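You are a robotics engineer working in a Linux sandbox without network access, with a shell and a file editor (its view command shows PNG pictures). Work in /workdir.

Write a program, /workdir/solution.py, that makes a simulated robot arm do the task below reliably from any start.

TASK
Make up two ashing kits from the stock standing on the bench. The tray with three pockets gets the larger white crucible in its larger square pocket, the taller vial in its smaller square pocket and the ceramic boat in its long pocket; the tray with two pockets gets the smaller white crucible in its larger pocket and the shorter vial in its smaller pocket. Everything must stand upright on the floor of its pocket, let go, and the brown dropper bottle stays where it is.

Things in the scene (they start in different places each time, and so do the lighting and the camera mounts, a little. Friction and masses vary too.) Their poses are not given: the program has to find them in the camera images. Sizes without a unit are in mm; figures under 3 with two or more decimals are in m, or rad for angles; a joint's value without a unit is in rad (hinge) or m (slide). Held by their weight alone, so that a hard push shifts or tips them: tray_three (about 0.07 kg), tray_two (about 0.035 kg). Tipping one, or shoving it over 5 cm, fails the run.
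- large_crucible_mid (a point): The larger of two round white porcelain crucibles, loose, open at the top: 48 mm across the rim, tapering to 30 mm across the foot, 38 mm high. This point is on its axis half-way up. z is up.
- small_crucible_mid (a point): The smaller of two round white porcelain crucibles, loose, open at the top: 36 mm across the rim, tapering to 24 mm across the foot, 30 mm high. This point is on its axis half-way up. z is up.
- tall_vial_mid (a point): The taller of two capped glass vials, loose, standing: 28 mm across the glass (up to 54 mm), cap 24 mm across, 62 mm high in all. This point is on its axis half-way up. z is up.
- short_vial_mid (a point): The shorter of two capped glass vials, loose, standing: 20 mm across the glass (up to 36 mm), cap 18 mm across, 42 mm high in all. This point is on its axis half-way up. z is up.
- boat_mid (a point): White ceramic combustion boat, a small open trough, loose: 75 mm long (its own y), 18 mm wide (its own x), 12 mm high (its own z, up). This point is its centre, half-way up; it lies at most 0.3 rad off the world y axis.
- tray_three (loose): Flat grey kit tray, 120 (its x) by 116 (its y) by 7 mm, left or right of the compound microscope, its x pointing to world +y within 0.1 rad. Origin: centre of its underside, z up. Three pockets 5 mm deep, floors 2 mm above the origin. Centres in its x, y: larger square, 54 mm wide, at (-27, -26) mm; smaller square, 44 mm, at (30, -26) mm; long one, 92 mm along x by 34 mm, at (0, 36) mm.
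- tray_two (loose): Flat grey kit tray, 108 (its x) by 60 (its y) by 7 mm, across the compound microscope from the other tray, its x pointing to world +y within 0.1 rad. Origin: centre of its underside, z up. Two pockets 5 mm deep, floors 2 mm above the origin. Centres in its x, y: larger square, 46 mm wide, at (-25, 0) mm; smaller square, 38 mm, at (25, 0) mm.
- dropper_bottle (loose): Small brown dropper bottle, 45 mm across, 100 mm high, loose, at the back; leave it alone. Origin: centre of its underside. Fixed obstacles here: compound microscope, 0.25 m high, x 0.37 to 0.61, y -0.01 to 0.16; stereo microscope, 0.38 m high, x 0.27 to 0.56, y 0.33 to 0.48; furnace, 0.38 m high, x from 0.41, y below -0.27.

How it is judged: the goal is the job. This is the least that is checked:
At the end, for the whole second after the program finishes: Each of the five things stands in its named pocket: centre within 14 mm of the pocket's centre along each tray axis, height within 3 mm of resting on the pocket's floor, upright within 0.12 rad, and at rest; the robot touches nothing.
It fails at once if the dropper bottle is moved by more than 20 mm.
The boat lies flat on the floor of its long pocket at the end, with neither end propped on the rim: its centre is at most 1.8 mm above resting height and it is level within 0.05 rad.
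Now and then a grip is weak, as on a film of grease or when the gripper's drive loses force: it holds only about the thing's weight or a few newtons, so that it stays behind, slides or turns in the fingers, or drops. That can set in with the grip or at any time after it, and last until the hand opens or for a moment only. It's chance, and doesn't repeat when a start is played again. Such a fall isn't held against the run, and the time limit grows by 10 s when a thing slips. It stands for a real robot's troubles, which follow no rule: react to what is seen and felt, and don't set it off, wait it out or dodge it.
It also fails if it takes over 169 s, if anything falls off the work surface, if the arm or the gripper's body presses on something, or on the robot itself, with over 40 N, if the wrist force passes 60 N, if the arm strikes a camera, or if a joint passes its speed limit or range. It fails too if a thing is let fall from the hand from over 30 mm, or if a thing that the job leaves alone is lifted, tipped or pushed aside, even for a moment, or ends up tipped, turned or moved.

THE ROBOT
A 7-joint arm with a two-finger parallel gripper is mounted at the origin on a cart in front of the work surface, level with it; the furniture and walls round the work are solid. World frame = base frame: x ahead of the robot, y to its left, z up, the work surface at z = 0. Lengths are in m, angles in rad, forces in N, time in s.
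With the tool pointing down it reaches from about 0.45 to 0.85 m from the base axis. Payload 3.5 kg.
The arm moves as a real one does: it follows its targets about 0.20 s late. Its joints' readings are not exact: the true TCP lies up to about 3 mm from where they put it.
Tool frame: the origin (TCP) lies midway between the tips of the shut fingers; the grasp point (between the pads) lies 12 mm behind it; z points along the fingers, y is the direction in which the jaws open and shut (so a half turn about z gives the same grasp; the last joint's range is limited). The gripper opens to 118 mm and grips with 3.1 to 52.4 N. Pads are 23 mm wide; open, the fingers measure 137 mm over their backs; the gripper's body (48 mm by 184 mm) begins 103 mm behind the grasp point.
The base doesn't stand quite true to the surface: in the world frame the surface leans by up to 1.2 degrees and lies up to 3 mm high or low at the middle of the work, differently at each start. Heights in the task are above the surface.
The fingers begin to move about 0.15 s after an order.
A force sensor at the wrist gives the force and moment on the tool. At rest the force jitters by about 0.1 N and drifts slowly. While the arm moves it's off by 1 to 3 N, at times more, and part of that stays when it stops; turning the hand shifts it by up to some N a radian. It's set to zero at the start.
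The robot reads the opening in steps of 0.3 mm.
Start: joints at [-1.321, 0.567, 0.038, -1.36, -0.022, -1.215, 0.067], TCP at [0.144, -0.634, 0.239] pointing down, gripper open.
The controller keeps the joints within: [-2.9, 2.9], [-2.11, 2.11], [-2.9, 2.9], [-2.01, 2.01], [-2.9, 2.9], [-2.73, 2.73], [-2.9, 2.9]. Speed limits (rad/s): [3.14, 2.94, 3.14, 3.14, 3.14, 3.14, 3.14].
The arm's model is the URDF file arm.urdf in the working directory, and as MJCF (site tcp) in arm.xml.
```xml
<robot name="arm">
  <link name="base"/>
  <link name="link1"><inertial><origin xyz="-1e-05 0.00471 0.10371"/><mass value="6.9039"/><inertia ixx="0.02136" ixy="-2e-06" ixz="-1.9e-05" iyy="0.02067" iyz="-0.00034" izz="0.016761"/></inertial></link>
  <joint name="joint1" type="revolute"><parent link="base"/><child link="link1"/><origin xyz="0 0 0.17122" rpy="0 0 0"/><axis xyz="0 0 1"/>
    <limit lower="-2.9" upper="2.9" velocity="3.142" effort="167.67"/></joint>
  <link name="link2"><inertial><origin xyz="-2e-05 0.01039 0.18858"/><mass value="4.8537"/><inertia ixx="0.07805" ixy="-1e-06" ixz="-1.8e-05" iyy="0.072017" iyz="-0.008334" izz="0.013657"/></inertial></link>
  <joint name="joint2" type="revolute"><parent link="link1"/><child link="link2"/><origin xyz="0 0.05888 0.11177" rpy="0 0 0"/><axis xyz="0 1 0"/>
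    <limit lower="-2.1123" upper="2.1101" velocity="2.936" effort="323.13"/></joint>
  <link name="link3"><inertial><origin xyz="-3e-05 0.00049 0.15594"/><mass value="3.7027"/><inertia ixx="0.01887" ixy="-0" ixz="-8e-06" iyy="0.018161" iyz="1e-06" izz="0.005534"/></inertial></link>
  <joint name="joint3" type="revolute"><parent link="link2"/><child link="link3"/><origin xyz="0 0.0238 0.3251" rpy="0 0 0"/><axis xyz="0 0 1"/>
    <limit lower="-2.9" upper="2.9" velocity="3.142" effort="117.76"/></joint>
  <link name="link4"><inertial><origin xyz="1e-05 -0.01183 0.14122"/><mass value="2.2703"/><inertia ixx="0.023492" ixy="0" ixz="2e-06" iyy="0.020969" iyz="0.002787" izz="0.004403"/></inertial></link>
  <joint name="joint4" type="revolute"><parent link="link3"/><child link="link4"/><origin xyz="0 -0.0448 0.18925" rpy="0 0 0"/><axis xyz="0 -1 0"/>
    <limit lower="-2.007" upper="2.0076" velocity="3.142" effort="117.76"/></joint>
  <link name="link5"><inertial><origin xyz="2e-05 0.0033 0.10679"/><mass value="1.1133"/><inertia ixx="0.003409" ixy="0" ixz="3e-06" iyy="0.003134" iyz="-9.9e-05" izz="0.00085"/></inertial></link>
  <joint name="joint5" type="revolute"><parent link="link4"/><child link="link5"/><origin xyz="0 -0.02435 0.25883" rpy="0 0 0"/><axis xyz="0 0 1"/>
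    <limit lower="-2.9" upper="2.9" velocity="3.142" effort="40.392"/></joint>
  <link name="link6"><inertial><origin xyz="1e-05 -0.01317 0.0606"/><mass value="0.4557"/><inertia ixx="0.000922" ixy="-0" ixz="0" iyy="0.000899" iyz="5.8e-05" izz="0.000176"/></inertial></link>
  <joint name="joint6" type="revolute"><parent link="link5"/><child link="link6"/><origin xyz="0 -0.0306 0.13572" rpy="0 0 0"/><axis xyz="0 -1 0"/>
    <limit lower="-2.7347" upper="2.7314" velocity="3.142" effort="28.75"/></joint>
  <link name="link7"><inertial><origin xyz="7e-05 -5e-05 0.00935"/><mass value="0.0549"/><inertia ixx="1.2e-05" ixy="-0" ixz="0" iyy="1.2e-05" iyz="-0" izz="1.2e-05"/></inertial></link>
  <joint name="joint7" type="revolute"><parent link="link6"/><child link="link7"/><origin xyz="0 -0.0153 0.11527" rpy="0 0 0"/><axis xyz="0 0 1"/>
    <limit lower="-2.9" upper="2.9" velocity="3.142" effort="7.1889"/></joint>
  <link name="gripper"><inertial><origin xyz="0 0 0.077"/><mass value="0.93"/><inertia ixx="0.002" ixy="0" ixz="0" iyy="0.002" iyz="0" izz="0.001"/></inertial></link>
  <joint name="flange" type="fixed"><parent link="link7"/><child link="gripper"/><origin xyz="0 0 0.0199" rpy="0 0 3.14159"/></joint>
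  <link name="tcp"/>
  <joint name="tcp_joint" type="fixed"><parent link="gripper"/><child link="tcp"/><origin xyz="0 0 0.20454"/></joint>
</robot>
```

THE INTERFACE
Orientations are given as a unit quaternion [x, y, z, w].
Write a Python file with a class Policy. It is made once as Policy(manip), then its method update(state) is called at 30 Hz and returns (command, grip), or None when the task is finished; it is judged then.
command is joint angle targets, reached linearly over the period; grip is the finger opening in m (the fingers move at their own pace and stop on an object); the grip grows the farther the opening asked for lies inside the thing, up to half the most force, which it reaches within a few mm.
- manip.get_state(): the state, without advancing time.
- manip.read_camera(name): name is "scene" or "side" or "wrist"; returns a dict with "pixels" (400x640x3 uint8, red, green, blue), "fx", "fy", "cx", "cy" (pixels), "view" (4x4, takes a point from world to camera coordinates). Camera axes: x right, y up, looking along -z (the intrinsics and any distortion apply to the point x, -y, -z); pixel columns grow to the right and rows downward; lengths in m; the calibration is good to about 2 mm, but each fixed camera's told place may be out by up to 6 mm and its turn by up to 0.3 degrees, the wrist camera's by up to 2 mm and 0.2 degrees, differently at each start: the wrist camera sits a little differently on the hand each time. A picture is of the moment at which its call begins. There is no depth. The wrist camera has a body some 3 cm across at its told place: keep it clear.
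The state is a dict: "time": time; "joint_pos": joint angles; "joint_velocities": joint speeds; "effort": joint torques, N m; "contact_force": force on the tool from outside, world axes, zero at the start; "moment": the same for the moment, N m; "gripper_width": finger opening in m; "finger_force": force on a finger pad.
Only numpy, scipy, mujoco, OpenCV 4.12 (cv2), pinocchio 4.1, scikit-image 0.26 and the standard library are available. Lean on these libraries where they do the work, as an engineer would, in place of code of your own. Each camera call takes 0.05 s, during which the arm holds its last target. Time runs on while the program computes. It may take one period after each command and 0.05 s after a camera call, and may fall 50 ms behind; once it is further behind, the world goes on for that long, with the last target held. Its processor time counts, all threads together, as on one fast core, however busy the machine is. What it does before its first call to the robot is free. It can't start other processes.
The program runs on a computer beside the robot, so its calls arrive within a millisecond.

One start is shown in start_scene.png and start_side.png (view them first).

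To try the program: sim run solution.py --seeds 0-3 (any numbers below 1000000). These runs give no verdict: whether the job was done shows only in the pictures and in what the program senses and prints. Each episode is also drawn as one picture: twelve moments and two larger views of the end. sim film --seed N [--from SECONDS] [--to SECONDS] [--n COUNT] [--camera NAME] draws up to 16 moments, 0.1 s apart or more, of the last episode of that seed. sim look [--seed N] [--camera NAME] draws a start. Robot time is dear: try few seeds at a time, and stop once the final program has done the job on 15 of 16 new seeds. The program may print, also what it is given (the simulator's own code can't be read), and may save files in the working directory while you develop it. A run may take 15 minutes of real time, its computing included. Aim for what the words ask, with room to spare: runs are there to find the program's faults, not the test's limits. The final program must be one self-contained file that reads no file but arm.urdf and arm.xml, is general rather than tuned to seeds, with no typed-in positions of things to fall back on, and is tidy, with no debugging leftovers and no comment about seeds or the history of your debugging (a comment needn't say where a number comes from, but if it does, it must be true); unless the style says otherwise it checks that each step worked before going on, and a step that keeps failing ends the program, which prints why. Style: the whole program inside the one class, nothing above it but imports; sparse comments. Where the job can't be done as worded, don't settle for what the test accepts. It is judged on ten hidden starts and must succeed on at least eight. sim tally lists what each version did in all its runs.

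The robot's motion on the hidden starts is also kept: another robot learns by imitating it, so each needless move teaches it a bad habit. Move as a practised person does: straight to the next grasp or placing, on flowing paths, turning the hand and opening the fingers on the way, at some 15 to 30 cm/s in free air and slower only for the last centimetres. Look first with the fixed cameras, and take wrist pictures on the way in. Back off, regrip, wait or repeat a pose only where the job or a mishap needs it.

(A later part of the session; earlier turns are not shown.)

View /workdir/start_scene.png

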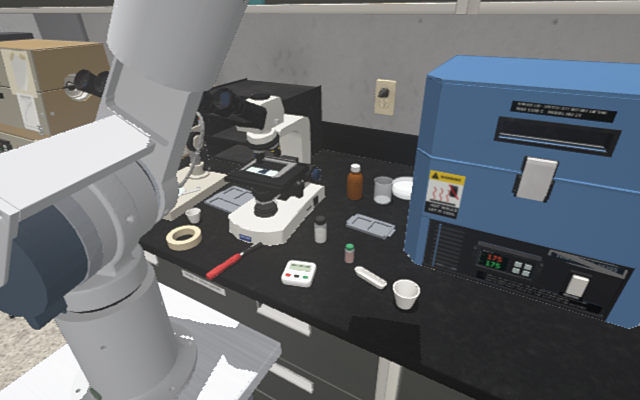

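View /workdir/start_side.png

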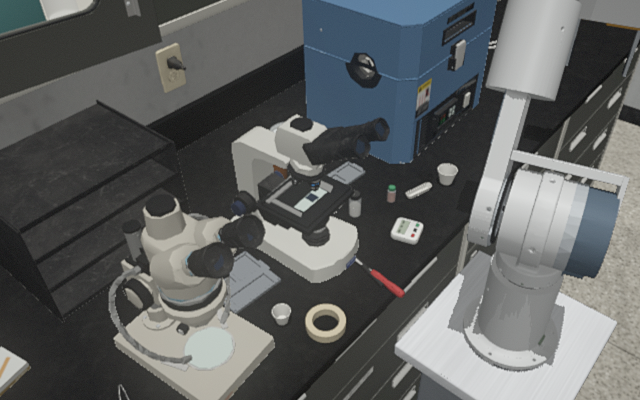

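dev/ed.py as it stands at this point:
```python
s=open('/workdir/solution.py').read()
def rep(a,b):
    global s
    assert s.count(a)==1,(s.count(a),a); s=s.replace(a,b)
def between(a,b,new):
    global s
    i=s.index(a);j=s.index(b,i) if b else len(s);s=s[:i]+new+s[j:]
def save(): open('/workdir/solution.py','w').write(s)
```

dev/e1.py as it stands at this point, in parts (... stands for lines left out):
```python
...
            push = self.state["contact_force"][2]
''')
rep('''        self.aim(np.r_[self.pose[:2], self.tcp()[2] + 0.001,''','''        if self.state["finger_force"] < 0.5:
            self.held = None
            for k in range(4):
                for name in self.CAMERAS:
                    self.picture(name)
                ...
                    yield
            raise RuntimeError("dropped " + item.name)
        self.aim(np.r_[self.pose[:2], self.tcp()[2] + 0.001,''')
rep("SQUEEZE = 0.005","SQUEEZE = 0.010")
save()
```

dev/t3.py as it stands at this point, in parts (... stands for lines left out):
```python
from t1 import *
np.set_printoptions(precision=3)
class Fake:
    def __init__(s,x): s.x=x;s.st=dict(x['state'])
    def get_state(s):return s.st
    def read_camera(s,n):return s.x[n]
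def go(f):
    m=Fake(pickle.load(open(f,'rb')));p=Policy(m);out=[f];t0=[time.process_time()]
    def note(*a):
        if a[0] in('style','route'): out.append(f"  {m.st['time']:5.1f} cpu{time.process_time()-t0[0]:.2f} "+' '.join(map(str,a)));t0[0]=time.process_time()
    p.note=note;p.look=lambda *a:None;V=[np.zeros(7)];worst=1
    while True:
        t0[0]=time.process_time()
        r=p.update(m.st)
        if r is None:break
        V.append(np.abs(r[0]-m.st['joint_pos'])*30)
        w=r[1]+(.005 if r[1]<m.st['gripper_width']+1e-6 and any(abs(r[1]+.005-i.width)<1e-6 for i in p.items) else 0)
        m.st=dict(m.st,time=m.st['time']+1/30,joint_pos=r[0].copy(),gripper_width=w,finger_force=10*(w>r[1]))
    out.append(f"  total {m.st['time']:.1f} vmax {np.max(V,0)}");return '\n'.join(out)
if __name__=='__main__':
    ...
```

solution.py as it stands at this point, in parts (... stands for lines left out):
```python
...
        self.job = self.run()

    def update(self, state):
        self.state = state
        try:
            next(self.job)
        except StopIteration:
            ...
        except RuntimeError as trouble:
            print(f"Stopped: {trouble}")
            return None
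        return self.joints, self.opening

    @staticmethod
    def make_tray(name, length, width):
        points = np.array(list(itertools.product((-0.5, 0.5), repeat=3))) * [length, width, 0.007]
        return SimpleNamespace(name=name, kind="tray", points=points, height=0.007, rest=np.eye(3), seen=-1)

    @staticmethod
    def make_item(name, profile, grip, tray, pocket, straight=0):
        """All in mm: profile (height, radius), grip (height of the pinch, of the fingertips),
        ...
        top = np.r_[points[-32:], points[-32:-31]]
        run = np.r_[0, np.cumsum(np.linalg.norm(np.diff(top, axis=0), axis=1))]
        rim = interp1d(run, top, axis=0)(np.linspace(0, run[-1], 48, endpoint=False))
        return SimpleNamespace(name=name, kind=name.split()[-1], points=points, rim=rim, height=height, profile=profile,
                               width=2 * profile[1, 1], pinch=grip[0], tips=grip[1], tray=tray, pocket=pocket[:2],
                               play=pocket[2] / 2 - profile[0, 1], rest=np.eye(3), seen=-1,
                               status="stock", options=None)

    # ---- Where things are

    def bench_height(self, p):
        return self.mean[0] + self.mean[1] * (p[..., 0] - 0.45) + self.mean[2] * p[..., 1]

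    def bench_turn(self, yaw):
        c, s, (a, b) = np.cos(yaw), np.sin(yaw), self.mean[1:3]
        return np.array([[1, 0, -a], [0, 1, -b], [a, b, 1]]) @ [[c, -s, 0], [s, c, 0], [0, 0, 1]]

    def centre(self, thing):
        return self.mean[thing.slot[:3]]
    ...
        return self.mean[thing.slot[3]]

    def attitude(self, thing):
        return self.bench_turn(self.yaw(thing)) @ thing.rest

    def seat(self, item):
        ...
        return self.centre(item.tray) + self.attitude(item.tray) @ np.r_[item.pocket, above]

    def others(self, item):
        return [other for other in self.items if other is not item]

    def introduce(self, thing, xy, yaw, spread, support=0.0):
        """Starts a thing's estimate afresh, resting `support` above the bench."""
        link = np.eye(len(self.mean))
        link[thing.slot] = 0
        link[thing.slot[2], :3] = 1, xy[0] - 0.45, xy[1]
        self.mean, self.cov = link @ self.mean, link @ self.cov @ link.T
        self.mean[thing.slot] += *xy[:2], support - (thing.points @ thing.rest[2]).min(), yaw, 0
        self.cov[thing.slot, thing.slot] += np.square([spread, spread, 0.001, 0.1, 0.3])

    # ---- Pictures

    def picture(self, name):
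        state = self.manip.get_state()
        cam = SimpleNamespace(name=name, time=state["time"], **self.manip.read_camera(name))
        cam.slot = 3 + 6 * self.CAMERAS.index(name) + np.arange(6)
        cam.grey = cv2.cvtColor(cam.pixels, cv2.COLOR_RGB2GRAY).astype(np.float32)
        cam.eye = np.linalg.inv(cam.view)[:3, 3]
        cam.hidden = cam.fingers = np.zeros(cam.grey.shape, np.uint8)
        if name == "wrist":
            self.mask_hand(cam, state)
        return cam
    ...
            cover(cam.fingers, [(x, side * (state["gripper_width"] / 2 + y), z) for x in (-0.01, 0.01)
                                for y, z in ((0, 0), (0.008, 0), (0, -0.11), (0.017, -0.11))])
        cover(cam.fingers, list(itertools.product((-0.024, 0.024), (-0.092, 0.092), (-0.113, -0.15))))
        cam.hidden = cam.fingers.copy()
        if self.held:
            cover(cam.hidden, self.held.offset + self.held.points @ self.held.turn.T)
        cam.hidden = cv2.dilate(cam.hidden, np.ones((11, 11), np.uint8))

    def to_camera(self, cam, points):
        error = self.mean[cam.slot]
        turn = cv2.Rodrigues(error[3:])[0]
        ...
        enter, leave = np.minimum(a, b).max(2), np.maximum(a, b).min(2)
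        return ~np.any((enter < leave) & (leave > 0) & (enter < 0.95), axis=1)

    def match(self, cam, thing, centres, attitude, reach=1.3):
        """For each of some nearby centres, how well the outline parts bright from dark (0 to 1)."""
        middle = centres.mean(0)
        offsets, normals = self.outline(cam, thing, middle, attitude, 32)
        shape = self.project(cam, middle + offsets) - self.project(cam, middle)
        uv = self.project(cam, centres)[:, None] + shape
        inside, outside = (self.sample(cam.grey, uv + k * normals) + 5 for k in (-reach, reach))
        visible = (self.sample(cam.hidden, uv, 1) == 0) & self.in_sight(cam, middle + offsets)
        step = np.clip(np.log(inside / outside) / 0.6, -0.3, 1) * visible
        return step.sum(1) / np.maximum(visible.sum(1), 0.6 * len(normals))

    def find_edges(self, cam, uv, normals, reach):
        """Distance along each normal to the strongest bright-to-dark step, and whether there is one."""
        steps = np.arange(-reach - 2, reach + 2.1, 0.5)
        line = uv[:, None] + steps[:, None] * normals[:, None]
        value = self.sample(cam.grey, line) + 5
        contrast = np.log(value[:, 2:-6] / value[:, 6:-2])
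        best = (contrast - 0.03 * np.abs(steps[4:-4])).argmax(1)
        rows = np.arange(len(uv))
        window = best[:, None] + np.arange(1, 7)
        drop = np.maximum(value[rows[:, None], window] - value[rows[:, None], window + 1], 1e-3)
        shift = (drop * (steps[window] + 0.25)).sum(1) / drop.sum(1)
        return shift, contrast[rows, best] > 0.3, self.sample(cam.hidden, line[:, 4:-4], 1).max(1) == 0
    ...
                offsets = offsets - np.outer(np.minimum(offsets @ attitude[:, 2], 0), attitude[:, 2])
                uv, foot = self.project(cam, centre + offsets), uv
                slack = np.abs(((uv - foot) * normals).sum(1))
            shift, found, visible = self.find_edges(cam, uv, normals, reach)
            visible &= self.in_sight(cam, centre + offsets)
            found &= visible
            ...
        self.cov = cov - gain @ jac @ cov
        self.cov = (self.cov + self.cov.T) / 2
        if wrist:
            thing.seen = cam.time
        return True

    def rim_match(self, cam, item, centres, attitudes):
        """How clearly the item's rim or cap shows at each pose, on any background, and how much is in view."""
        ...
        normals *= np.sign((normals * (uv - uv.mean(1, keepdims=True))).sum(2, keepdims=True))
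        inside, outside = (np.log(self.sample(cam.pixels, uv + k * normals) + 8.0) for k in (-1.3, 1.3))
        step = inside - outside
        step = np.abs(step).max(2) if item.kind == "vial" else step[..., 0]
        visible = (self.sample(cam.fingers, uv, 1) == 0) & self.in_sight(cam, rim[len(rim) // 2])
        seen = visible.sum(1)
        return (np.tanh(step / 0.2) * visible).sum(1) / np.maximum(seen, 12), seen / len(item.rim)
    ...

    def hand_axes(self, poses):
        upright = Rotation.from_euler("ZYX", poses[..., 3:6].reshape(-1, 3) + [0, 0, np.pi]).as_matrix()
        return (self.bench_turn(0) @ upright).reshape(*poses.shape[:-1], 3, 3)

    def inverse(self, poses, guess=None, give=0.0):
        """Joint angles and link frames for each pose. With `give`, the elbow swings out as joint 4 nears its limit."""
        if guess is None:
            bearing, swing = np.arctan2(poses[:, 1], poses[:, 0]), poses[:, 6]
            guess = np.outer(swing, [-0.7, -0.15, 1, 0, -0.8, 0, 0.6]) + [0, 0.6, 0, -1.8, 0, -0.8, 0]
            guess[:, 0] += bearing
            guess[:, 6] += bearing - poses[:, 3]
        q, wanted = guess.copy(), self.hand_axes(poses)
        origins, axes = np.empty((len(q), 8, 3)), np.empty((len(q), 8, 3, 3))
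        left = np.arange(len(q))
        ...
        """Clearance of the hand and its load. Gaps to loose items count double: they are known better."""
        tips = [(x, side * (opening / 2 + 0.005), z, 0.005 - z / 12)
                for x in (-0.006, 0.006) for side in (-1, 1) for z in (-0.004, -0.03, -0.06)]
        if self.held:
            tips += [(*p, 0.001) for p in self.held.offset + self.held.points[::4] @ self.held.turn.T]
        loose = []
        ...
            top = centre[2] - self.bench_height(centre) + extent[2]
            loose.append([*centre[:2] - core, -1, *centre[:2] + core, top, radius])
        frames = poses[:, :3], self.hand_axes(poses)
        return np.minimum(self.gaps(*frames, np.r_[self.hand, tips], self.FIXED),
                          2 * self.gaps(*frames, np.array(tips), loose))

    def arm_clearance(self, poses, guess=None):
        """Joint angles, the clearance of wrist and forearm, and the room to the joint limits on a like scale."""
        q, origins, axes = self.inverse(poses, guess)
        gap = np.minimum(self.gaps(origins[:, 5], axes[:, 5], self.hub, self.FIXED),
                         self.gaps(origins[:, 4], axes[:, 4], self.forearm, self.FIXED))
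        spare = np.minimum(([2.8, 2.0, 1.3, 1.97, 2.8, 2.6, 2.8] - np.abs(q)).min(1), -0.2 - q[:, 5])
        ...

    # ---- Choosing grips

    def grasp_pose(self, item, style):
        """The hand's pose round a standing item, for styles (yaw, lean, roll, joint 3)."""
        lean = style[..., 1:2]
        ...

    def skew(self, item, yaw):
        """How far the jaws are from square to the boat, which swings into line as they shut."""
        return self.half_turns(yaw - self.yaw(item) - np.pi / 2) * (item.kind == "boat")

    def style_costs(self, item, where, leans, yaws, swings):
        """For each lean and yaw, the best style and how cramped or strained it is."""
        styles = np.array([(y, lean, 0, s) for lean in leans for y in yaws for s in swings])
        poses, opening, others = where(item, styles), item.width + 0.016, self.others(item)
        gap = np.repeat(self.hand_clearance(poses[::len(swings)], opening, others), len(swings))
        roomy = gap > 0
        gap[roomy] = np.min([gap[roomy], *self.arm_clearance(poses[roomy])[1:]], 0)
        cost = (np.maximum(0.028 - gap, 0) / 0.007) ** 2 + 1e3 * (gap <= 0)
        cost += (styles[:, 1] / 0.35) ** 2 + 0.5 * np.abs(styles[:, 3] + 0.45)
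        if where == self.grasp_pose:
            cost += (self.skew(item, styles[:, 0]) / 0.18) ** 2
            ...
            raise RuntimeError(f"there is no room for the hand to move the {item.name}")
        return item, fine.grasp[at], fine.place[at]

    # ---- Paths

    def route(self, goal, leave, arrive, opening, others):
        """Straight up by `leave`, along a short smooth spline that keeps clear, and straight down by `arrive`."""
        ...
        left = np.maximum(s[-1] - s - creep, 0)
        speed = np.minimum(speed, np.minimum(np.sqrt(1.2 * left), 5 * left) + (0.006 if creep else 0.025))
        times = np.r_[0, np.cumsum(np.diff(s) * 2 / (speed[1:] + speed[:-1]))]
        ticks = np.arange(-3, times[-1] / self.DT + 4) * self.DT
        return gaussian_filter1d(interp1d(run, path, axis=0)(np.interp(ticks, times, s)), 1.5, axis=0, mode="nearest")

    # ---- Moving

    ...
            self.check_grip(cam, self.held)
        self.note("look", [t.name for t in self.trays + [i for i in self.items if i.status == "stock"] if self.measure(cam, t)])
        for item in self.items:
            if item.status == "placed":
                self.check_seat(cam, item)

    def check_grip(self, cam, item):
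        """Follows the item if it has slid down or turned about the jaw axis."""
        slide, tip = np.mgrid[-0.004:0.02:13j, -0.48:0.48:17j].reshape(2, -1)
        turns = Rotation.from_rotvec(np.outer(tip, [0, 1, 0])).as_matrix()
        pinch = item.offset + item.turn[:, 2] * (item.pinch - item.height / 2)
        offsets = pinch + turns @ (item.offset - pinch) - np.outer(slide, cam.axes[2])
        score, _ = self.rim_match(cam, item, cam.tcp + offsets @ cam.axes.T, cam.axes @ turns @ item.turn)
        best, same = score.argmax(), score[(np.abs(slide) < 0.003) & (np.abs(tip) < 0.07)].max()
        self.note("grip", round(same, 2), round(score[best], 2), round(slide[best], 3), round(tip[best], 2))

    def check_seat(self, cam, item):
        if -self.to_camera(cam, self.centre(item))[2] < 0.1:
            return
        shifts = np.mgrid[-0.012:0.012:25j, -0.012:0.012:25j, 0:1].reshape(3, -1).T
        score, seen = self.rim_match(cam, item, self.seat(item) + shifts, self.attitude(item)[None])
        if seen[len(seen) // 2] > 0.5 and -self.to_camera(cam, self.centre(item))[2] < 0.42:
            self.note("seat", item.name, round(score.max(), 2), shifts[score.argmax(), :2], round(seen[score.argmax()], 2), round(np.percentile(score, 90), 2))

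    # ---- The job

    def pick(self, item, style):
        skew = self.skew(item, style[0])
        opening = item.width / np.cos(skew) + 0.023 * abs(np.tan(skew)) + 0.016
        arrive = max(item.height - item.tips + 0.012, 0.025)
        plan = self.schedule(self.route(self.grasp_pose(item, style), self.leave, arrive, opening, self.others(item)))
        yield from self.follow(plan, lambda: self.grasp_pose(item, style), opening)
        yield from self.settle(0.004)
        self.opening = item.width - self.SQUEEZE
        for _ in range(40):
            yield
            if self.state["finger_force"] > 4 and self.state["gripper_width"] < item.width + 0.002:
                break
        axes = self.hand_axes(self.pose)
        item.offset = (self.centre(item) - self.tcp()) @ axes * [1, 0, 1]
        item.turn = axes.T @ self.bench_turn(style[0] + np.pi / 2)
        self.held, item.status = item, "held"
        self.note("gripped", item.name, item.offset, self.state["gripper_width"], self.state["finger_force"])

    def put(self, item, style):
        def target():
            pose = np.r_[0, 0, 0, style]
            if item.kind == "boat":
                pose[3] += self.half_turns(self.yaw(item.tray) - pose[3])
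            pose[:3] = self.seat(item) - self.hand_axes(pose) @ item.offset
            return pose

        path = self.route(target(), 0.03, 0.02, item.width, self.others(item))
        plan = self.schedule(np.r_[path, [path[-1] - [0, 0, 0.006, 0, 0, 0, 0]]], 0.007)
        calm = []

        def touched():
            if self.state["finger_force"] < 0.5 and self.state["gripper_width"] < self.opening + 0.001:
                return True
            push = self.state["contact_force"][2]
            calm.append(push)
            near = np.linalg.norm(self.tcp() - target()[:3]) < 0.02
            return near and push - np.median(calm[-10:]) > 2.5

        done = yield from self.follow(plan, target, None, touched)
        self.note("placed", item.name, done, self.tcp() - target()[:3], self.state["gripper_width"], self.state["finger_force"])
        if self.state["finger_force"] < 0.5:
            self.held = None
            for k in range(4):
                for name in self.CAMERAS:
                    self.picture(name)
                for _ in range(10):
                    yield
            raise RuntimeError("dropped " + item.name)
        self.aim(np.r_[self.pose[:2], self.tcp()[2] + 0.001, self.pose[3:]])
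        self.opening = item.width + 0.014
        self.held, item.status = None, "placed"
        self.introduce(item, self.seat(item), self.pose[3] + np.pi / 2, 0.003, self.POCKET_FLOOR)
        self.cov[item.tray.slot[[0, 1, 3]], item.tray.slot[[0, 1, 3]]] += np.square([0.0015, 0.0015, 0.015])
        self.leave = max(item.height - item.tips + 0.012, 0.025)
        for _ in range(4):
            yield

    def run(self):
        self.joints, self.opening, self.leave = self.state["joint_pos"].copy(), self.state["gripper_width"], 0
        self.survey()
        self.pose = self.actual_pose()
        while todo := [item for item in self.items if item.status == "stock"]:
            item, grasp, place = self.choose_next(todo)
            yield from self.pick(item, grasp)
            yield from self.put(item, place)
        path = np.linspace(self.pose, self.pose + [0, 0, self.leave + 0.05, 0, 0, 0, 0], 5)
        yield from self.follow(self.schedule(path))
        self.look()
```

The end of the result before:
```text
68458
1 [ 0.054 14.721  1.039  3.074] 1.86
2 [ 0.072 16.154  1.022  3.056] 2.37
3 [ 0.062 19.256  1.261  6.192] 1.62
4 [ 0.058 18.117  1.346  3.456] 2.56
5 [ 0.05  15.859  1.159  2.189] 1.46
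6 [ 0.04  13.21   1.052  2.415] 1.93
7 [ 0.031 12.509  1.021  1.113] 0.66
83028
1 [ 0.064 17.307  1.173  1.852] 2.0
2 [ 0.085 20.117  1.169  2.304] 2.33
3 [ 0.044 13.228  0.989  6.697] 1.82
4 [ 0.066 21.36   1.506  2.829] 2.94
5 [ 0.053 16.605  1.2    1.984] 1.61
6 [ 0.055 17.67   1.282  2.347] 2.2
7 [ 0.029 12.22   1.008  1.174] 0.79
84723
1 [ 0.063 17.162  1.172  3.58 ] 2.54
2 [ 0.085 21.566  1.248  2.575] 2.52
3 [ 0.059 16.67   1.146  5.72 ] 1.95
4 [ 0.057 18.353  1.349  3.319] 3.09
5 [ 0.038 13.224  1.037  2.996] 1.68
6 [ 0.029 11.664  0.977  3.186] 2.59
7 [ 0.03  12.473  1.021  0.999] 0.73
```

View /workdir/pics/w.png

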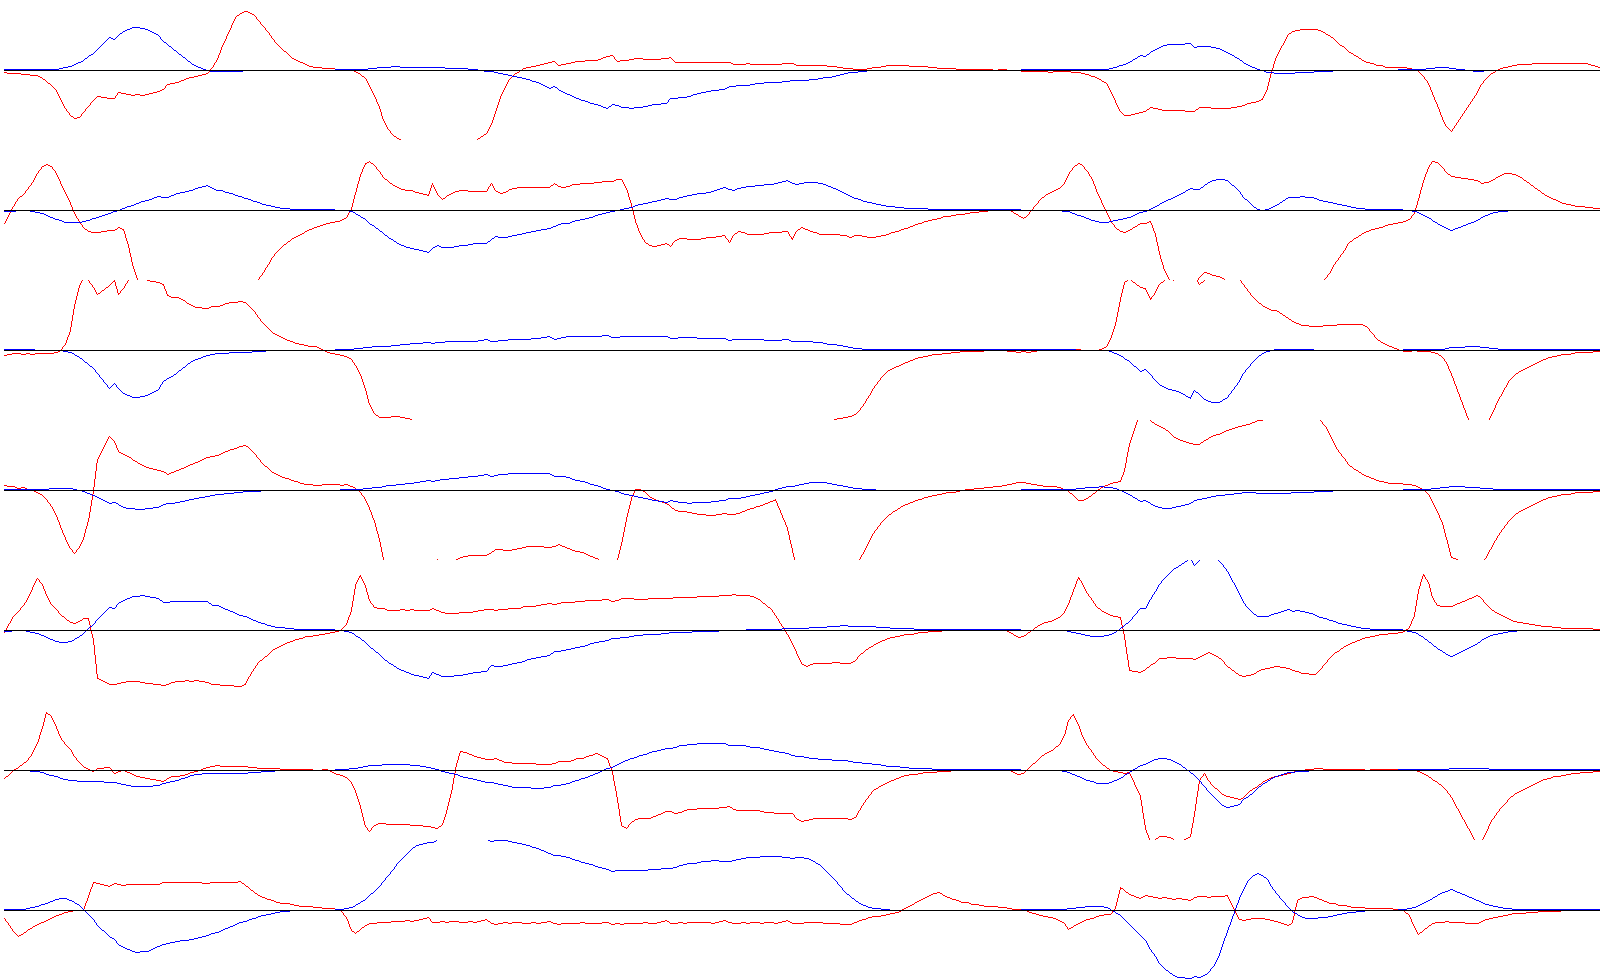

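```bash
cd /workdir; cat > dev/e1.py <<'E'
from ed import *
rep('''    SQUEEZE = 0.010
''','''    FINGER_GAP = 0.0105  # each side of an item on the way in
    FRICTION = np.array([3, 3, 6, 4, 2.5, 2.5, 1]) / 1000  # rad by which each joint trails its target when moving
''')
rep('''    ])

    def __init__''','''    ])
    # Obstacles that only the gripper's body and the arm must keep off: bench level, and the robot's own column.
    BELOW = np.array([[-1, -1, -1, 1, 1, -0.01, 0], [0, 0, -1, 0, 0, 0.42, 0.16]])
    OPEN_SPOT = FIXED[4, [0, 4]] - [0.11, 0.14]  # bare bench before the furnace, for standing a fallen item up

    def __init__''')
rep('''        self.state = state
        try:''','''        self.state, before = state, self.joints
        try:''')
rep("        return self.joints, self.opening\n",'''        speed = 0 if before is None else (self.joints - before) / self.DT
        return self.joints + self.FRICTION * np.tanh(speed / 0.1), self.opening
''')
rep("        self.held = None\n        # Spheres","        self.held = self.joints = None\n        # Spheres")
# ---- shapes
between("        return SimpleNamespace(name=name, kind=name.split()","    # ---- Where things",'''        kind, taper = name.split()[-1], np.arctan((profile[1, 1] - profile[0, 1]) / profile[1, 0])
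        # The angles about its y axis at which it can come to rest: upright, on its side, upside down.
        tips = [0, np.pi / 2 - taper] + [np.pi] * (kind != "vial")
        return SimpleNamespace(name=name, kind=kind, points=points, rim=rim, height=height, width=2 * profile[1, 1],
                               pinch=grip[0], fingertips=grip[1], tray=tray, pocket=pocket[:2],
                               play=pocket[2] / 2 - profile[0, 1], rests=tips, tip=0, support=0,
                               status="stock", options=None, tries=0)

''')
rep("height=0.007, rest=np.eye(3), seen=-1)","height=0.007, tip=0)")
rep('''    def bench_turn(self, yaw):
        c, s, (a, b) = np.cos(yaw), np.sin(yaw), self.mean[1:3]
        return np.array([[1, 0, -a], [0, 1, -b], [a, b, 1]]) @ [[c, -s, 0], [s, c, 0], [0, 0, 1]]
''','''    def bench_turn(self, yaw, tip=0.0):
        a, b = self.mean[1:3]
        return np.array([[1, 0, -a], [0, 1, -b], [a, b, 1]]) @ Rotation.from_euler("ZY", [yaw, tip]).as_matrix()
''')
rep("self.bench_turn(self.yaw(thing)) @ thing.rest","self.bench_turn(self.yaw(thing), thing.tip)")
rep("self.bench_turn(0) @ upright","self.bench_turn(0) @ upright")
rep('''    def introduce(self, thing, xy, yaw, spread, support=0.0):
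        """Starts a thing's estimate afresh, resting `support` above the bench."""
''','''    def on_tray(self, points):
        return np.any([np.all(np.abs((points - self.centre(t)) @ self.attitude(t))[..., :2] < t.points[-1, :2], -1)
                       for t in self.trays], 0)

    def introduce(self, thing, xy, yaw, spread, support=0.0, tip=0.0):
        """Starts a thing's estimate afresh, resting `support` above the bench."""
        thing.tip, thing.support, thing.options = tip, support, None
''')
rep("support - (thing.points @ thing.rest[2]).min(), yaw, 0","support - (thing.points @ [-np.sin(tip), 0, np.cos(tip)]).min(), yaw, 0")
rep("np.square([spread, spread, 0.001, 0.1, 0.3])","np.square([spread, spread, 0.001 + support / 2, 0.1, 0.3])")
rep("return [other for other in self.items if other is not item]",'return [other for other in self.items if other is not item and other.status != "lost"]')
rep('''        if wrist:
            thing.seen = cam.time
''','')
rep("name=name, time=state[\"time\"], **","name=name, **")
# ---- tray background
rep('''        cam.hidden = cam.fingers = np.zeros(cam.grey.shape, np.uint8)
''','''        cam.hidden, cam.fingers, cam.trays = np.zeros((3, *cam.grey.shape), np.uint8)
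''')
rep('''        cam.hidden = cam.fingers.copy()
''','''        cam.hidden = cam.fingers.copy()
        for tray in self.trays:
            corners = self.centre(tray) + tray.points @ self.attitude(tray).T
            if self.to_camera(cam, corners)[:, 2].max() < -0.1:
                cover(cam.trays, (corners - cam.tcp) @ cam.axes)
''')
rep('''    def match(self''','''    def contrast(self, cam, thing, inside, outside, uv):
        """Log brightness step. Against the bench a thing is brighter; against a tray an item is faint either way."""
        step = np.log((inside + 5) / (outside + 5))
        if thing.kind == "tray" or thing.status == "stock" and not thing.support:
            return step
        return np.where(self.sample(cam.trays, uv), 2 * np.abs(step), step)

    def match(self''')
rep("(self.sample(cam.grey, uv + k * normals) + 5 for k in (-reach, reach))","(self.sample(cam.grey, uv + k * normals) for k in (-reach, reach))")
rep("np.clip(np.log(inside / outside) / 0.6, -0.3, 1)","np.clip(self.contrast(cam, thing, inside, outside, uv) / 0.6, -0.3, 1)")
rep("def find_edges(self, cam, uv,","def find_edges(self, cam, thing, uv,")
rep("self.find_edges(cam, uv,","self.find_edges(cam, thing, uv,")
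rep('''self.sample(cam.grey, line) + 5
        contrast = np.log(value[:, 2:-6] / value[:, 6:-2])''','''self.sample(cam.grey, line)
        contrast = self.contrast(cam, thing, value[:, 2:-6], value[:, 6:-2], line[:, 4:-4])''')
rep("drop = np.maximum(value[rows[:, None], window] - value[rows[:, None], window + 1], 1e-3)",
'''drop = value[rows[:, None], window] - value[rows[:, None], window + 1]
        drop = np.maximum(drop * np.sign(drop.sum(1, keepdims=True)), 1e-3)''')
rep('''        step = np.abs(step).max(2) if item.kind == "vial" else step[..., 0]
''','''        if item.name == "short vial":  # green cap
            step = step[..., 1] - step[..., 0]
        elif item.name == "tall vial":  # black cap
            step = np.abs(step[..., 0]) if item is self.held else -step[..., 0]
        else:
            step = step[..., 0]
''')
# ---- clearance
rep('''        return np.minimum(self.gaps(*frames, np.r_[self.hand, tips], self.FIXED),
                          2 * self.gaps(*frames, np.array(tips), loose))''','''        gap = np.minimum(self.gaps(*frames, np.r_[self.hand, tips], self.FIXED),
                         2 * self.gaps(*frames, np.array(tips), loose))
        if np.abs(poses[:, 4]).max() > 0.5:
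            gap = np.minimum(gap, self.gaps(*frames, self.hand, np.r_[self.BELOW, np.reshape(loose, (-1, 7))]))
        return gap''')
rep("self.hub, self.FIXED),","self.hub, np.r_[self.FIXED, self.BELOW]),")
rep('''            bearing, swing = np.arctan2(poses[:, 1], poses[:, 0]), poses[:, 6]
''','''            wrist = poses[:, :3] - 0.34 * wanted[..., 2]
            bearing, swing = np.arctan2(wrist[:, 1], wrist[:, 0]), poses[:, 6]
''')
rep("        if guess is None:\n","        wanted = self.hand_axes(poses)\n        if guess is None:\n")
rep("q, wanted = guess.copy(), self.hand_axes(poses)","q = guess.copy()")
between("    def grasp_pose","    @staticmethod\n    def half_turns",'''    def pinch_pose(self, pinch, depth, floor, style):
        """The pose with the pads on `pinch` and the fingertips `depth` beyond it, but not below `floor`."""
        lean = style[..., 1:2]
        pose = np.concatenate([np.zeros_like(style[..., :3]), style], -1)
        depth = np.minimum(depth, (pinch[2] - floor - 0.009 * np.abs(np.sin(lean))) / np.maximum(np.cos(lean), 0.5))
        pose[..., :3] = pinch + depth * self.hand_axes(pose)[..., 2]
        return pose

    def grasp_pose(self, item, style):
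        """The hand's pose round an item, for styles (yaw, lean, roll, joint 3)."""
        centre = self.centre(item)
        pinch = centre + self.attitude(item)[:, 2] * (item.pinch - item.height / 2)
        if item.tip:
            return self.pinch_pose(pinch, 0.012, self.bench_height(centre) + 1.5 * item.support + 0.003, style)
        return self.pinch_pose(pinch, 0.02, pinch[2] - item.pinch + item.fingertips, style)

    def place_pose(self, item, style):
        pose = self.grasp_pose(item, style)
        pose[..., :3] += self.seat(item) - self.centre(item)
        return pose

    def spot_pose(self, item, style):
        floor = self.bench_height(self.OPEN_SPOT)
        return self.pinch_pose(np.r_[self.OPEN_SPOT, floor + max(item.pinch, 0.014)], 0.008, floor, style)

    @staticmethod
    def grip_width(item):
        """A fallen boat is taken by its ends, so that leaning the hand rolls it."""
        return np.ptp(item.points[:, 1]) if item.tip else item.width

''')
rep('''* (item.kind == "boat")

''','''* (item.kind == "boat" and not item.tip)

''')
rep("where(item, styles), item.width + 0.016,","where(item, styles), self.grip_width(item) + 2 * self.FINGER_GAP,")
rep('''        cost += (styles[:, 1] / 0.35) ** 2 + 0.5''','''        cost += (styles[:, 1] / (1.5 if item.tip else 0.35)) ** 2 + 0.5''')
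rep('''    # ---- Paths
''','''    def choose_tumble(self, item):
        """Styles to take a fallen item and lean the hand over until it stands, or at least to move it into the open."""
        leans, swings, found = np.arange(-0.6, 0.61, 0.1), [-1.2, -0.9, -0.5, 0.0, 0.4], []
        free = item.tip > 3 and item.kind != "boat"
        for yaw in np.arange(-3.3, 2.8, 0.3) if free else self.half_turns(self.yaw(item)) + np.pi * np.arange(-1, 2):
            grasps, costs = self.style_costs(item, self.grasp_pose, leans, [yaw], swings)
            top_side = 1 if item.tip > 3 else np.sign(np.cos(yaw - self.yaw(item)))
            for grasp, cost in zip(grasps[:, 0], costs[:, 0]):
                found.append((cost, grasp, top_side, 1.2 if item.tip > 3 else item.tip - 0.12))
                found.append((cost + 25, grasp, top_side, 0))
        best = np.inf, None, None
        for cost, grasp, top_side, turn in sorted(found, key=lambda f: f[0]):
            lean = grasp[1] - top_side * turn
            if cost < min(best[0], 1e3) and abs(lean) < 1.45:
                yaws = (np.array([0.8, 1.1, 1.4]) if turn else np.array([-1.2, -0.9])) - np.pi * (top_side < 0)
                places, costs = self.style_costs(item, self.spot_pose, [lean], yaws, [-0.5, 0.0])
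                best = min(best, (cost + costs.min(), grasp, places[0, costs.argmin()]), key=lambda b: b[0])
        self.note("event tumble", item.name, *best)
        if best[0] > 1e3:
            raise RuntimeError(f"the {item.name} has fallen where the hand cannot take hold of it")
        return best[1:]

    # ---- Paths
''')
rep('''        return gaussian_filter1d(interp1d(run, path, axis=0)(np.interp(ticks, times, s)), 1.5, axis=0, mode="nearest")
''','''        plan = gaussian_filter1d(interp1d(run, path, axis=0)(np.interp(ticks, times, s)), 2, axis=0, mode="nearest")
        return plan + 0.07 * np.gradient(plan, self.DT, axis=0)  # leads by part of the arm's lag, which cuts corners
''')
rep("np.arange(-3, times[-1] / self.DT + 4)","np.arange(-4, times[-1] / self.DT + 6)")
rep("            t += step\n",'''            # An item that has slipped may hang low, so it is brought down slowly from higher up.
            wary = self.held and self.held.slipped and np.linalg.norm(at(t)[:3] - plan[-1, :3]) < 0.034
            t += step * (min(1, 0.0005 / (np.linalg.norm((at(t + self.DT) - at(t))[:3]) + 1e-6)) if wary else 1)
''')
between("    def check_grip",None,'''    def check_grip(self, cam, item):
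        """Follows the boat's skew in the pads, and notices an item that has slid down or swung."""
        def scores(shifts, turns):
            turns = Rotation.from_rotvec(turns).as_matrix()
            return self.rim_match(cam, item, cam.tcp + (item.offset + shifts) @ cam.axes.T,
                                  cam.axes @ turns @ item.turn)[0], turns

        up = cam.axes[2]
        if item.kind == "boat":
            side, skew = np.mgrid[-0.002:0.002:5j, -0.24:0.24:25j].reshape(2, -1)
            score, turns = scores(np.outer(side, [0, 1, 0]), np.outer(skew, up))
            best = (score - 0.5 * np.abs(skew) - 30 * np.abs(side)).argmax()
            if score[best] > 0.7:
                item.offset, item.turn = item.offset + [0, side[best], 0], turns[best] @ item.turn
                if skew[best]: self.note("event skew", round(skew[best], 2), side[best], round(score[best], 2))
        slide, swing = np.mgrid[-0.004:0.024:15j, -0.42:0.42:15j].reshape(2, -1)
        score, _ = scores(-np.outer(slide, up), np.outer(swing, [0, 1, 0]))
        unmoved = score[(np.abs(slide) < 0.003) & (np.abs(swing) < 0.07)].max()
        item.slipped |= score.max() > max(0.8, unmoved + 0.2)
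        self.note("grip", round(unmoved, 2), round(score.max(), 2), round(slide[score.argmax()], 3), round(swing[score.argmax()], 2))

    def check_seat(self, cam, item):
        """Looks for the item's top over its pocket; True if it is there, False if not, None with no clear view."""
        seat, tray = self.seat(item), item.tray
        if not 0.1 < -self.to_camera(cam, seat)[2] < 0.45:
            return None
        reach = item.play + 0.001
        shifts = np.mgrid[-reach:reach:17j, -reach:reach:17j, 0:1].reshape(3, -1).T @ self.attitude(tray).T
        found = []
        for skew in (0, -0.05, 0.05, -0.1, 0.1, -0.16, 0.16) if item.kind == "boat" else (0,):
            score, seen = self.rim_match(cam, item, seat + shifts, self.bench_turn(self.yaw(tray) + np.pi / 2 + skew)[None])
            if seen[len(seen) // 2] < 0.6:
                return None
            found.append(score.max())
            self.note("seat", item.name, round(score.max(), 2), shifts[score.argmax(), :2], round(seen[score.argmax()], 2), round(np.percentile(score, 90), 2))
            if score.max() > 0.62:
                return True
        return False

    def spot(self, item):
        """Searches one wrist picture for a fallen item, upright or not; the fixed cameras help to tell which."""
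        cam, *fixed = (self.picture(name) for name in self.CAMERAS[::-1])
        if self.check_seat(cam, item):
            self.mark_placed(item, "seated")
            return True
        grid, allowed = self.bench_grid(0.003, 0.005)
        support = 0.005 * self.on_tray(grid)
        grid[..., 2] += support
        middle = grid + [0, 0, 0.01]
        allowed &= (self.small_bright(cam, middle) | (support > 0)) & (self.sample(cam.fingers, self.project(cam, middle), 1) == 0)
        for other in self.others(item):
            allowed &= np.linalg.norm((grid - self.centre(other))[..., :2], axis=2) > (other.width + item.width) / 2.5
        found = []
        for tip in item.rests:
            yaws = np.arange(0, 2 * np.pi, np.pi / 10) if 0 < tip < 3 else np.arange(0, np.pi, 0.2 if item.kind == "boat" else 4)
            score, choice = self.score_map(cam, item, grid, allowed, [self.bench_turn(y, tip) for y in yaws], 2.5)
            peaks = np.flatnonzero((score == maximum_filter(score, 9)) & (score > 0.5))
            for i in sorted(peaks, key=lambda i: -score.flat[i])[:3]:
                for flip in (0, np.pi) if 0 < tip < 3 else (0,):
                    found.append((*self.refine(cam, fixed, item, grid.reshape(-1, 3)[i], yaws[choice.flat[i]] + flip, tip),
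                                  support.flat[i], tip))
        found.sort(key=lambda f: -f[0])
        for f in found[:4]: self.note("event found", item.name, *[np.round(x, 3) for x in f])
        for score, centre, yaw, under, tip in found[:2]:
            self.introduce(item, centre, yaw, 0.003, under, tip)
            if score > 0.75 and self.measure(cam, item):
                item.status = "stock"
                return True
        return False

    def refine(self, cam, fixed, item, foot, yaw, tip):
        """The best pose near a candidate, scored by its outline in all cameras and by its colours."""
        found = []
        for turn in yaw + np.linspace(-0.15, 0.15, 7 if 0 < tip < 3 or item.kind == "boat" else 1):
            attitude = self.bench_turn(turn, tip)
            centres = foot + np.mgrid[-0.006:0.006:13j, -0.006:0.006:13j, 0:1].reshape(3, -1).T
            centres[:, 2] -= (item.points @ attitude[2]).min()
            score = self.match(cam, item, centres, attitude)
            found.append((score.max(), centres[score.argmax()], turn, attitude))
        score, centre, yaw, attitude = max(found, key=lambda f: f[0])
        nearby = centre + np.mgrid[-0.002:0.002:3j, -0.002:0.002:3j, 0:1].reshape(3, -1).T
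        score += 0.3 * (max(self.match(c, item, nearby, attitude).max() for c in fixed) - 0.6)
        ends = centre + np.outer([-0.3, 0.45], attitude[:, 2] * item.height)
        if self.is_green(cam, ends[None])[0, 1] != (item.name == "short vial"):
            score -= 0.4
        if item.name == "tall vial" and tip:
            low, high = self.sample(cam.grey, self.project(cam, ends[None]))[0]
            score += 0.2 * np.clip(np.log((low + 5) / (high + 5)) - 0.5, -1, 0)
        return score - 0.02 * tip, centre, yaw

    # ---- The job

    def go(self, pose, opening):
        yield from self.follow(self.schedule(self.route(pose, self.leave, 0, opening, self.others(None))), None, opening)
        self.leave = 0

    def rise(self, height):
        path = np.linspace(self.pose, self.pose + [0, 0, height, 0, 0, 0, 0], 5)
        yield from self.follow(self.schedule(path))
        self.leave = 0

    def find(self, item):
        """Looks for a lost item from where the hand is, then from above each part of the bench."""
        self.opening = max(self.opening, item.width + 2 * self.FINGER_GAP)
        if abs(self.pose[4]) > 0.5:
            yield from self.go(np.r_[self.OPEN_SPOT, 0.15, self.pose[3] - np.sign(self.pose[3]) * 0.9, 0, 0, -0.5], 0.1)
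        elif self.pose[2] < 0.09:
            yield from self.rise(0.1 - self.pose[2])
        yield from self.settle(0.003)
        views = [np.r_[x, y, 0.2, np.pi / 2, lean, 0, -0.5] for x, y, lean in
                 ((0.45, (self.FIXED[0, 1] + self.FIXED[4, 4]) / 2, 0), (0.45, (self.FIXED[0, 4] + self.FIXED[3, 1]) / 2, -0.15))]
        views.sort(key=lambda view: self.across(view, self.pose))
        for view in [None] + views:
            if view is not None:
                yield from self.go(view, 0.118)
            for _ in range(2):
                for _ in range(8):  # it may still be rocking or rolling
                    yield
                if self.spot(item):
                    return
        raise RuntimeError(f"the {item.name} was dropped and is not to be seen on the bench")

    def pick(self, item, style):
        """Takes the item; False if the fingers struck something or shut on nothing."""
        width, skew = self.grip_width(item), self.skew(item, style[0])
        opening = width / np.cos(skew) + 0.02 * abs(np.tan(skew)) + 2 * self.FINGER_GAP
        goal = self.grasp_pose(item, style)
        arrive = max((self.centre(item) + item.points @ self.attitude(item).T)[:, 2].max() - goal[2] + 0.016, 0.028)

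        def target():
            return self.grasp_pose(item, style)

        plan = self.schedule(self.route(goal, self.leave, arrive, opening, self.others(item)))
        arrived = yield from self.follow(plan, target, opening, lambda: self.state["contact_force"][2] > 10)
        self.leave = arrive
        if not arrived:
            self.aim(np.r_[self.tcp() + [0, 0, 0.002], self.pose[3:]])
            self.note("event bump", item.name, self.tcp() - target()[:3])
            if self.pose[2] > target()[2] + 0.005:
                return False
        yield from self.settle(0.003)
        self.opening = width - 0.01
        for _ in range(25):
            yield
            if self.state["finger_force"] > 4 and self.state["gripper_width"] < width + 0.002:
                break
        self.note("gripped", item.name, self.state["gripper_width"], self.state["finger_force"])
        if self.state["finger_force"] < 0.5 or not -0.008 < self.state["gripper_width"] - width < 0.003:
            self.opening = opening
            return False
        axes = self.hand_axes(self.pose)
        item.offset = (self.centre(item) - self.tcp()) @ axes * [1, 0, 1]
        if item.kind != "vial":  # the pads push a tapering item a little way down
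            item.offset -= 0.0015 * axes[2]
        item.turn = axes.T @ self.bench_turn(self.yaw(item) + self.skew(item, self.pose[3]), item.tip)
        self.held, item.status, item.slipped = item, "held", False
        return True

    def carry(self, item, target, leave=0.03, may_return=False):
        """Takes the held item to target() and lowers it until it touches.

        Returns "down", "dropped", or "weak" if the grip fails while the item is still over its old place."""
        path = self.route(target(), leave, 0.028, self.grip_width(item), self.others(item))
        plan = self.schedule(np.r_[path, [path[-1] - [0, 0, 0.007, 0, 0, 0, 0]]], 0.008)
        start, width, pushes, grips, outcome = self.tcp(), self.state["gripper_width"], [], [], "down"

        def halt():
            nonlocal outcome
            pushes.append(self.state["contact_force"][2])
            grips.append(self.state["finger_force"])
            tcp, gap = self.tcp(), self.state["gripper_width"]
            item.slipped |= grips[-1] < 12 and len(grips) > 2 or gap < width - 0.003
            if max(grips[-2:]) < 0.5 and gap < width - 0.005:
                outcome = "dropped"
            elif may_return and len(grips) > 6 and max(grips[-6:]) < 12 and np.linalg.norm((tcp - start)[:2]) < 0.02:
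                outcome = "weak"
            near = np.linalg.norm(tcp - target()[:3]) < 0.035 and len(pushes) > 10
            return outcome != "down" or near and pushes[-1] - np.median(pushes[-10:]) > (3 if tcp[2] < target()[2] + 0.01 else 5)

        done = yield from self.follow(plan, target, None, halt)
        self.note("placed", item.name, done, self.tcp() - target()[:3], self.state["gripper_width"], self.state["finger_force"])
        if item.slipped or outcome != "down": self.note("event", outcome, item.slipped, self.tcp())
        self.leave = 0
        if outcome == "down":
            self.aim(np.r_[self.pose[:2], self.tcp()[2] + 0.001, self.pose[3:]])
        return outcome

    def release(self, item):
        self.opening, self.held, item.status = self.grip_width(item) + 0.018, None, "lost"
        self.leave = max(item.height - item.fingertips + 0.014, 0.028)
        for _ in range(5):
            yield

    def mark_placed(self, item, status):
        tray = item.tray
        self.introduce(item, self.seat(item), self.yaw(tray) + np.pi / 2, 0.003, self.POCKET_FLOOR)
        self.cov[tray.slot[[0, 1, 3]], tray.slot[[0, 1, 3]]] += np.square([0.0015, 0.0015, 0.015])
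        item.status, item.misses = status, 0

    def deliver(self, item, grasp, place):
        """One attempt to move an item to its pocket, or a fallen one to the open spot."""
        def in_pocket():
            pose = np.r_[0, 0, 0, place]
            if item.kind == "boat":
                length = self.hand_axes(pose) @ item.turn[:, 1]
                pose[3] += self.half_turns(self.yaw(item.tray) - np.arctan2(length[1], length[0]))
            pose[:3] = self.seat(item) - self.hand_axes(pose) @ item.offset
            return pose

        def on_spot():
            pose = self.spot_pose(item, place)
            lowest = ((item.offset + item.points @ item.turn.T) @ self.hand_axes(pose)[2]).min()
            pose[2] = self.bench_height(self.OPEN_SPOT) - min(lowest, -0.009)
            return pose

        item.tries += 1
        if item.tries > 6:
            raise RuntimeError(f"the {item.name} is still not in its pocket after six attempts")
        if not (yield from self.pick(item, grasp)):
            item.status = "lost"
            return
        origin, item.slipped = self.pose.copy(), bool(item.tip)
        outcome = yield from self.carry(item, on_spot if item.tip else in_pocket, may_return=True)
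        delivered = outcome == "down" and not item.tip
        if outcome == "weak":
            yield from self.carry(item, lambda: origin, leave=0)
        yield from self.release(item)
        if delivered:
            self.mark_placed(item, "placed")
        elif outcome == "dropped":
            self.leave = 0

    def run(self):
        self.joints, self.opening, self.leave = self.state["joint_pos"].copy(), self.state["gripper_width"], 0
        self.survey()
        self.pose = self.actual_pose()
        while any(item.status != "seated" for item in self.items):
            lost, stock, placed = ([i for i in self.items if i.status == s] for s in ("lost", "stock", "placed"))
            fallen = [item for item in stock if item.tip]
            if lost:
                yield from self.find(lost[0])
            elif fallen:
                yield from self.deliver(fallen[0], *self.choose_tumble(fallen[0]))
            elif stock:
                yield from self.deliver(*self.choose_next(stock))
            else:
                if self.leave:
                    yield from self.rise(self.leave + 0.05)
                self.look()
                for item in placed:
                    item.status = "seated" if item.status == "seated" else "lost"
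''')
rep('''            if item.status == "placed":
                self.check_seat(cam, item)
''','''            if item.status == "placed" and (seated := self.check_seat(cam, item)) is not None:
                item.misses += not seated
                item.status = "seated" if seated else "placed"
''')
rep('''        if self.held:
            self.check_grip''','''        if self.held and not self.held.tip:
            self.check_grip''')
rep("item.misses += not seated\n                ","")
rep("item.status, item.misses = status, 0","item.status = status")
rep('''            if item.status == "placed" and (seated := self.check_seat(cam, item)) is not None:
                item.status = "seated" if seated else "placed"
''','''            if item.status == "placed" and self.check_seat(cam, item):
                item.status = "seated"
''')
save()
E
python3 dev/e1.py; sed -i "s/r\[1\]+(.005 if/r[1]+(.009 if/; s/abs(r\[1\]+.005-i.width)/abs(r[1]+.01-i.width)/; s/finger_force=10/finger_force=26/; s/p.look=lambda \*a:None/p.look=lambda:[setattr(i,'status','seated') for i in p.items if i.status=='placed']/" dev/t3.py;  OMP_NUM_THREADS=1 python3 dev/t3.py | grep -v "style\|cpu0.[0-5]" | cut -c1-130
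```

```text
data/start_39776.pkl
   16.2 cpu1.25 route 0 0.082 0.001 [0.021 0.024 0.034] [0.021 0.024]
   18.1 cpu0.81 route 0.42 0.361 0.003 [0.022 0.025 0.035] [0.025 0.029]
  total 37.7 vmax [1.971 1.594 2.826 0.961 2.28  1.205 2.811]
data/start_55990.pkl
  total 37.6 vmax [2.046 1.468 2.333 0.898 2.369 1.531 2.796]
data/start_64822.pkl
    2.6 cpu0.85 route 0 0.118 0.0 [0.025 0.032 0.025] [0.032 0.03 ]
   15.2 cpu1.03 route 0.42 0.375 0.003 [0.021 0.021 0.061] [0.022 0.021]
   26.2 cpu0.99 route 0.42 0.384 0.002 [0.018 0.024 0.089] [0.018 0.033]
  total 36.6 vmax [1.988 1.181 2.348 0.905 1.858 1.82  2.838]
data/start_66933.pkl
   24.5 cpu0.70 route 0.42 0.386 0.002 [0.015 0.021 0.064] [0.015 0.025]
  total 42.4 vmax [2.41  1.337 1.933 0.978 1.814 1.297 2.797]
data/start_67790.pkl
    8.7 cpu1.66 route 0 0.091 0.002 [0.021 0.02  0.033] [0.021 0.02 ]
   22.3 cpu0.74 route 0 0.075 0.001 [0.015 0.034 0.025] [0.031 0.015]
   30.9 cpu1.26 route 0.42 0.399 0.003 [0.022 0.022 0.045] [0.032 0.022]
  total 37.9 vmax [2.065 1.389 2.805 0.953 2.478 1.156 2.837]
data/start_68458.pkl
   10.6 cpu0.78 route 0.33 0.334 0.004 [0.021 0.025 0.045] [0.025 0.042]
   29.5 cpu0.85 route 0.33 0.394 0.007 [0.012 0.036 0.012] [0.012 0.018]
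  total 36.7 vmax [1.842 1.491 2.456 0.964 2.728 0.913 2.787]
data/start_68459.pkl
  total 42.2 vmax [1.636 1.41  1.841 0.897 2.503 1.119 2.796]
data/start_80142.pkl
  total 38.0 vmax [2.127 1.302 2.789 0.919 2.766 1.185 2.856]
data/start_83028.pkl
    2.5 cpu0.82 route 0.42 0.401 0.003 [0.017 0.025 0.027] [0.025 0.017]
    8.6 cpu0.94 route 0.42 0.375 0.002 [0.017 0.029 0.05 ] [0.017 0.038]
   31.7 cpu1.34 route 0 0.093 0.001 [0.018 0.022 0.05 ] [0.024 0.018]
  total 36.4 vmax [1.572 1.517 2.327 1.122 2.714 1.712 2.912]
data/start_84723.pkl
   28.7 cpu0.90 route 0 0.086 0.0 [0.022 0.041 0.097] [0.022 0.028]
  total 37.7 vmax [2.222 1.471 2.858 0.907 2.804 1.187 2.818]
data/start_85060.pkl
  total 36.9 vmax [1.593 1.509 2.273 0.905 2.758 1.202 2.803]
data/start_92035.pkl
  total 36.3 vmax [1.552 1.544 2.273 1.107 1.982 1.073 2.784]
```

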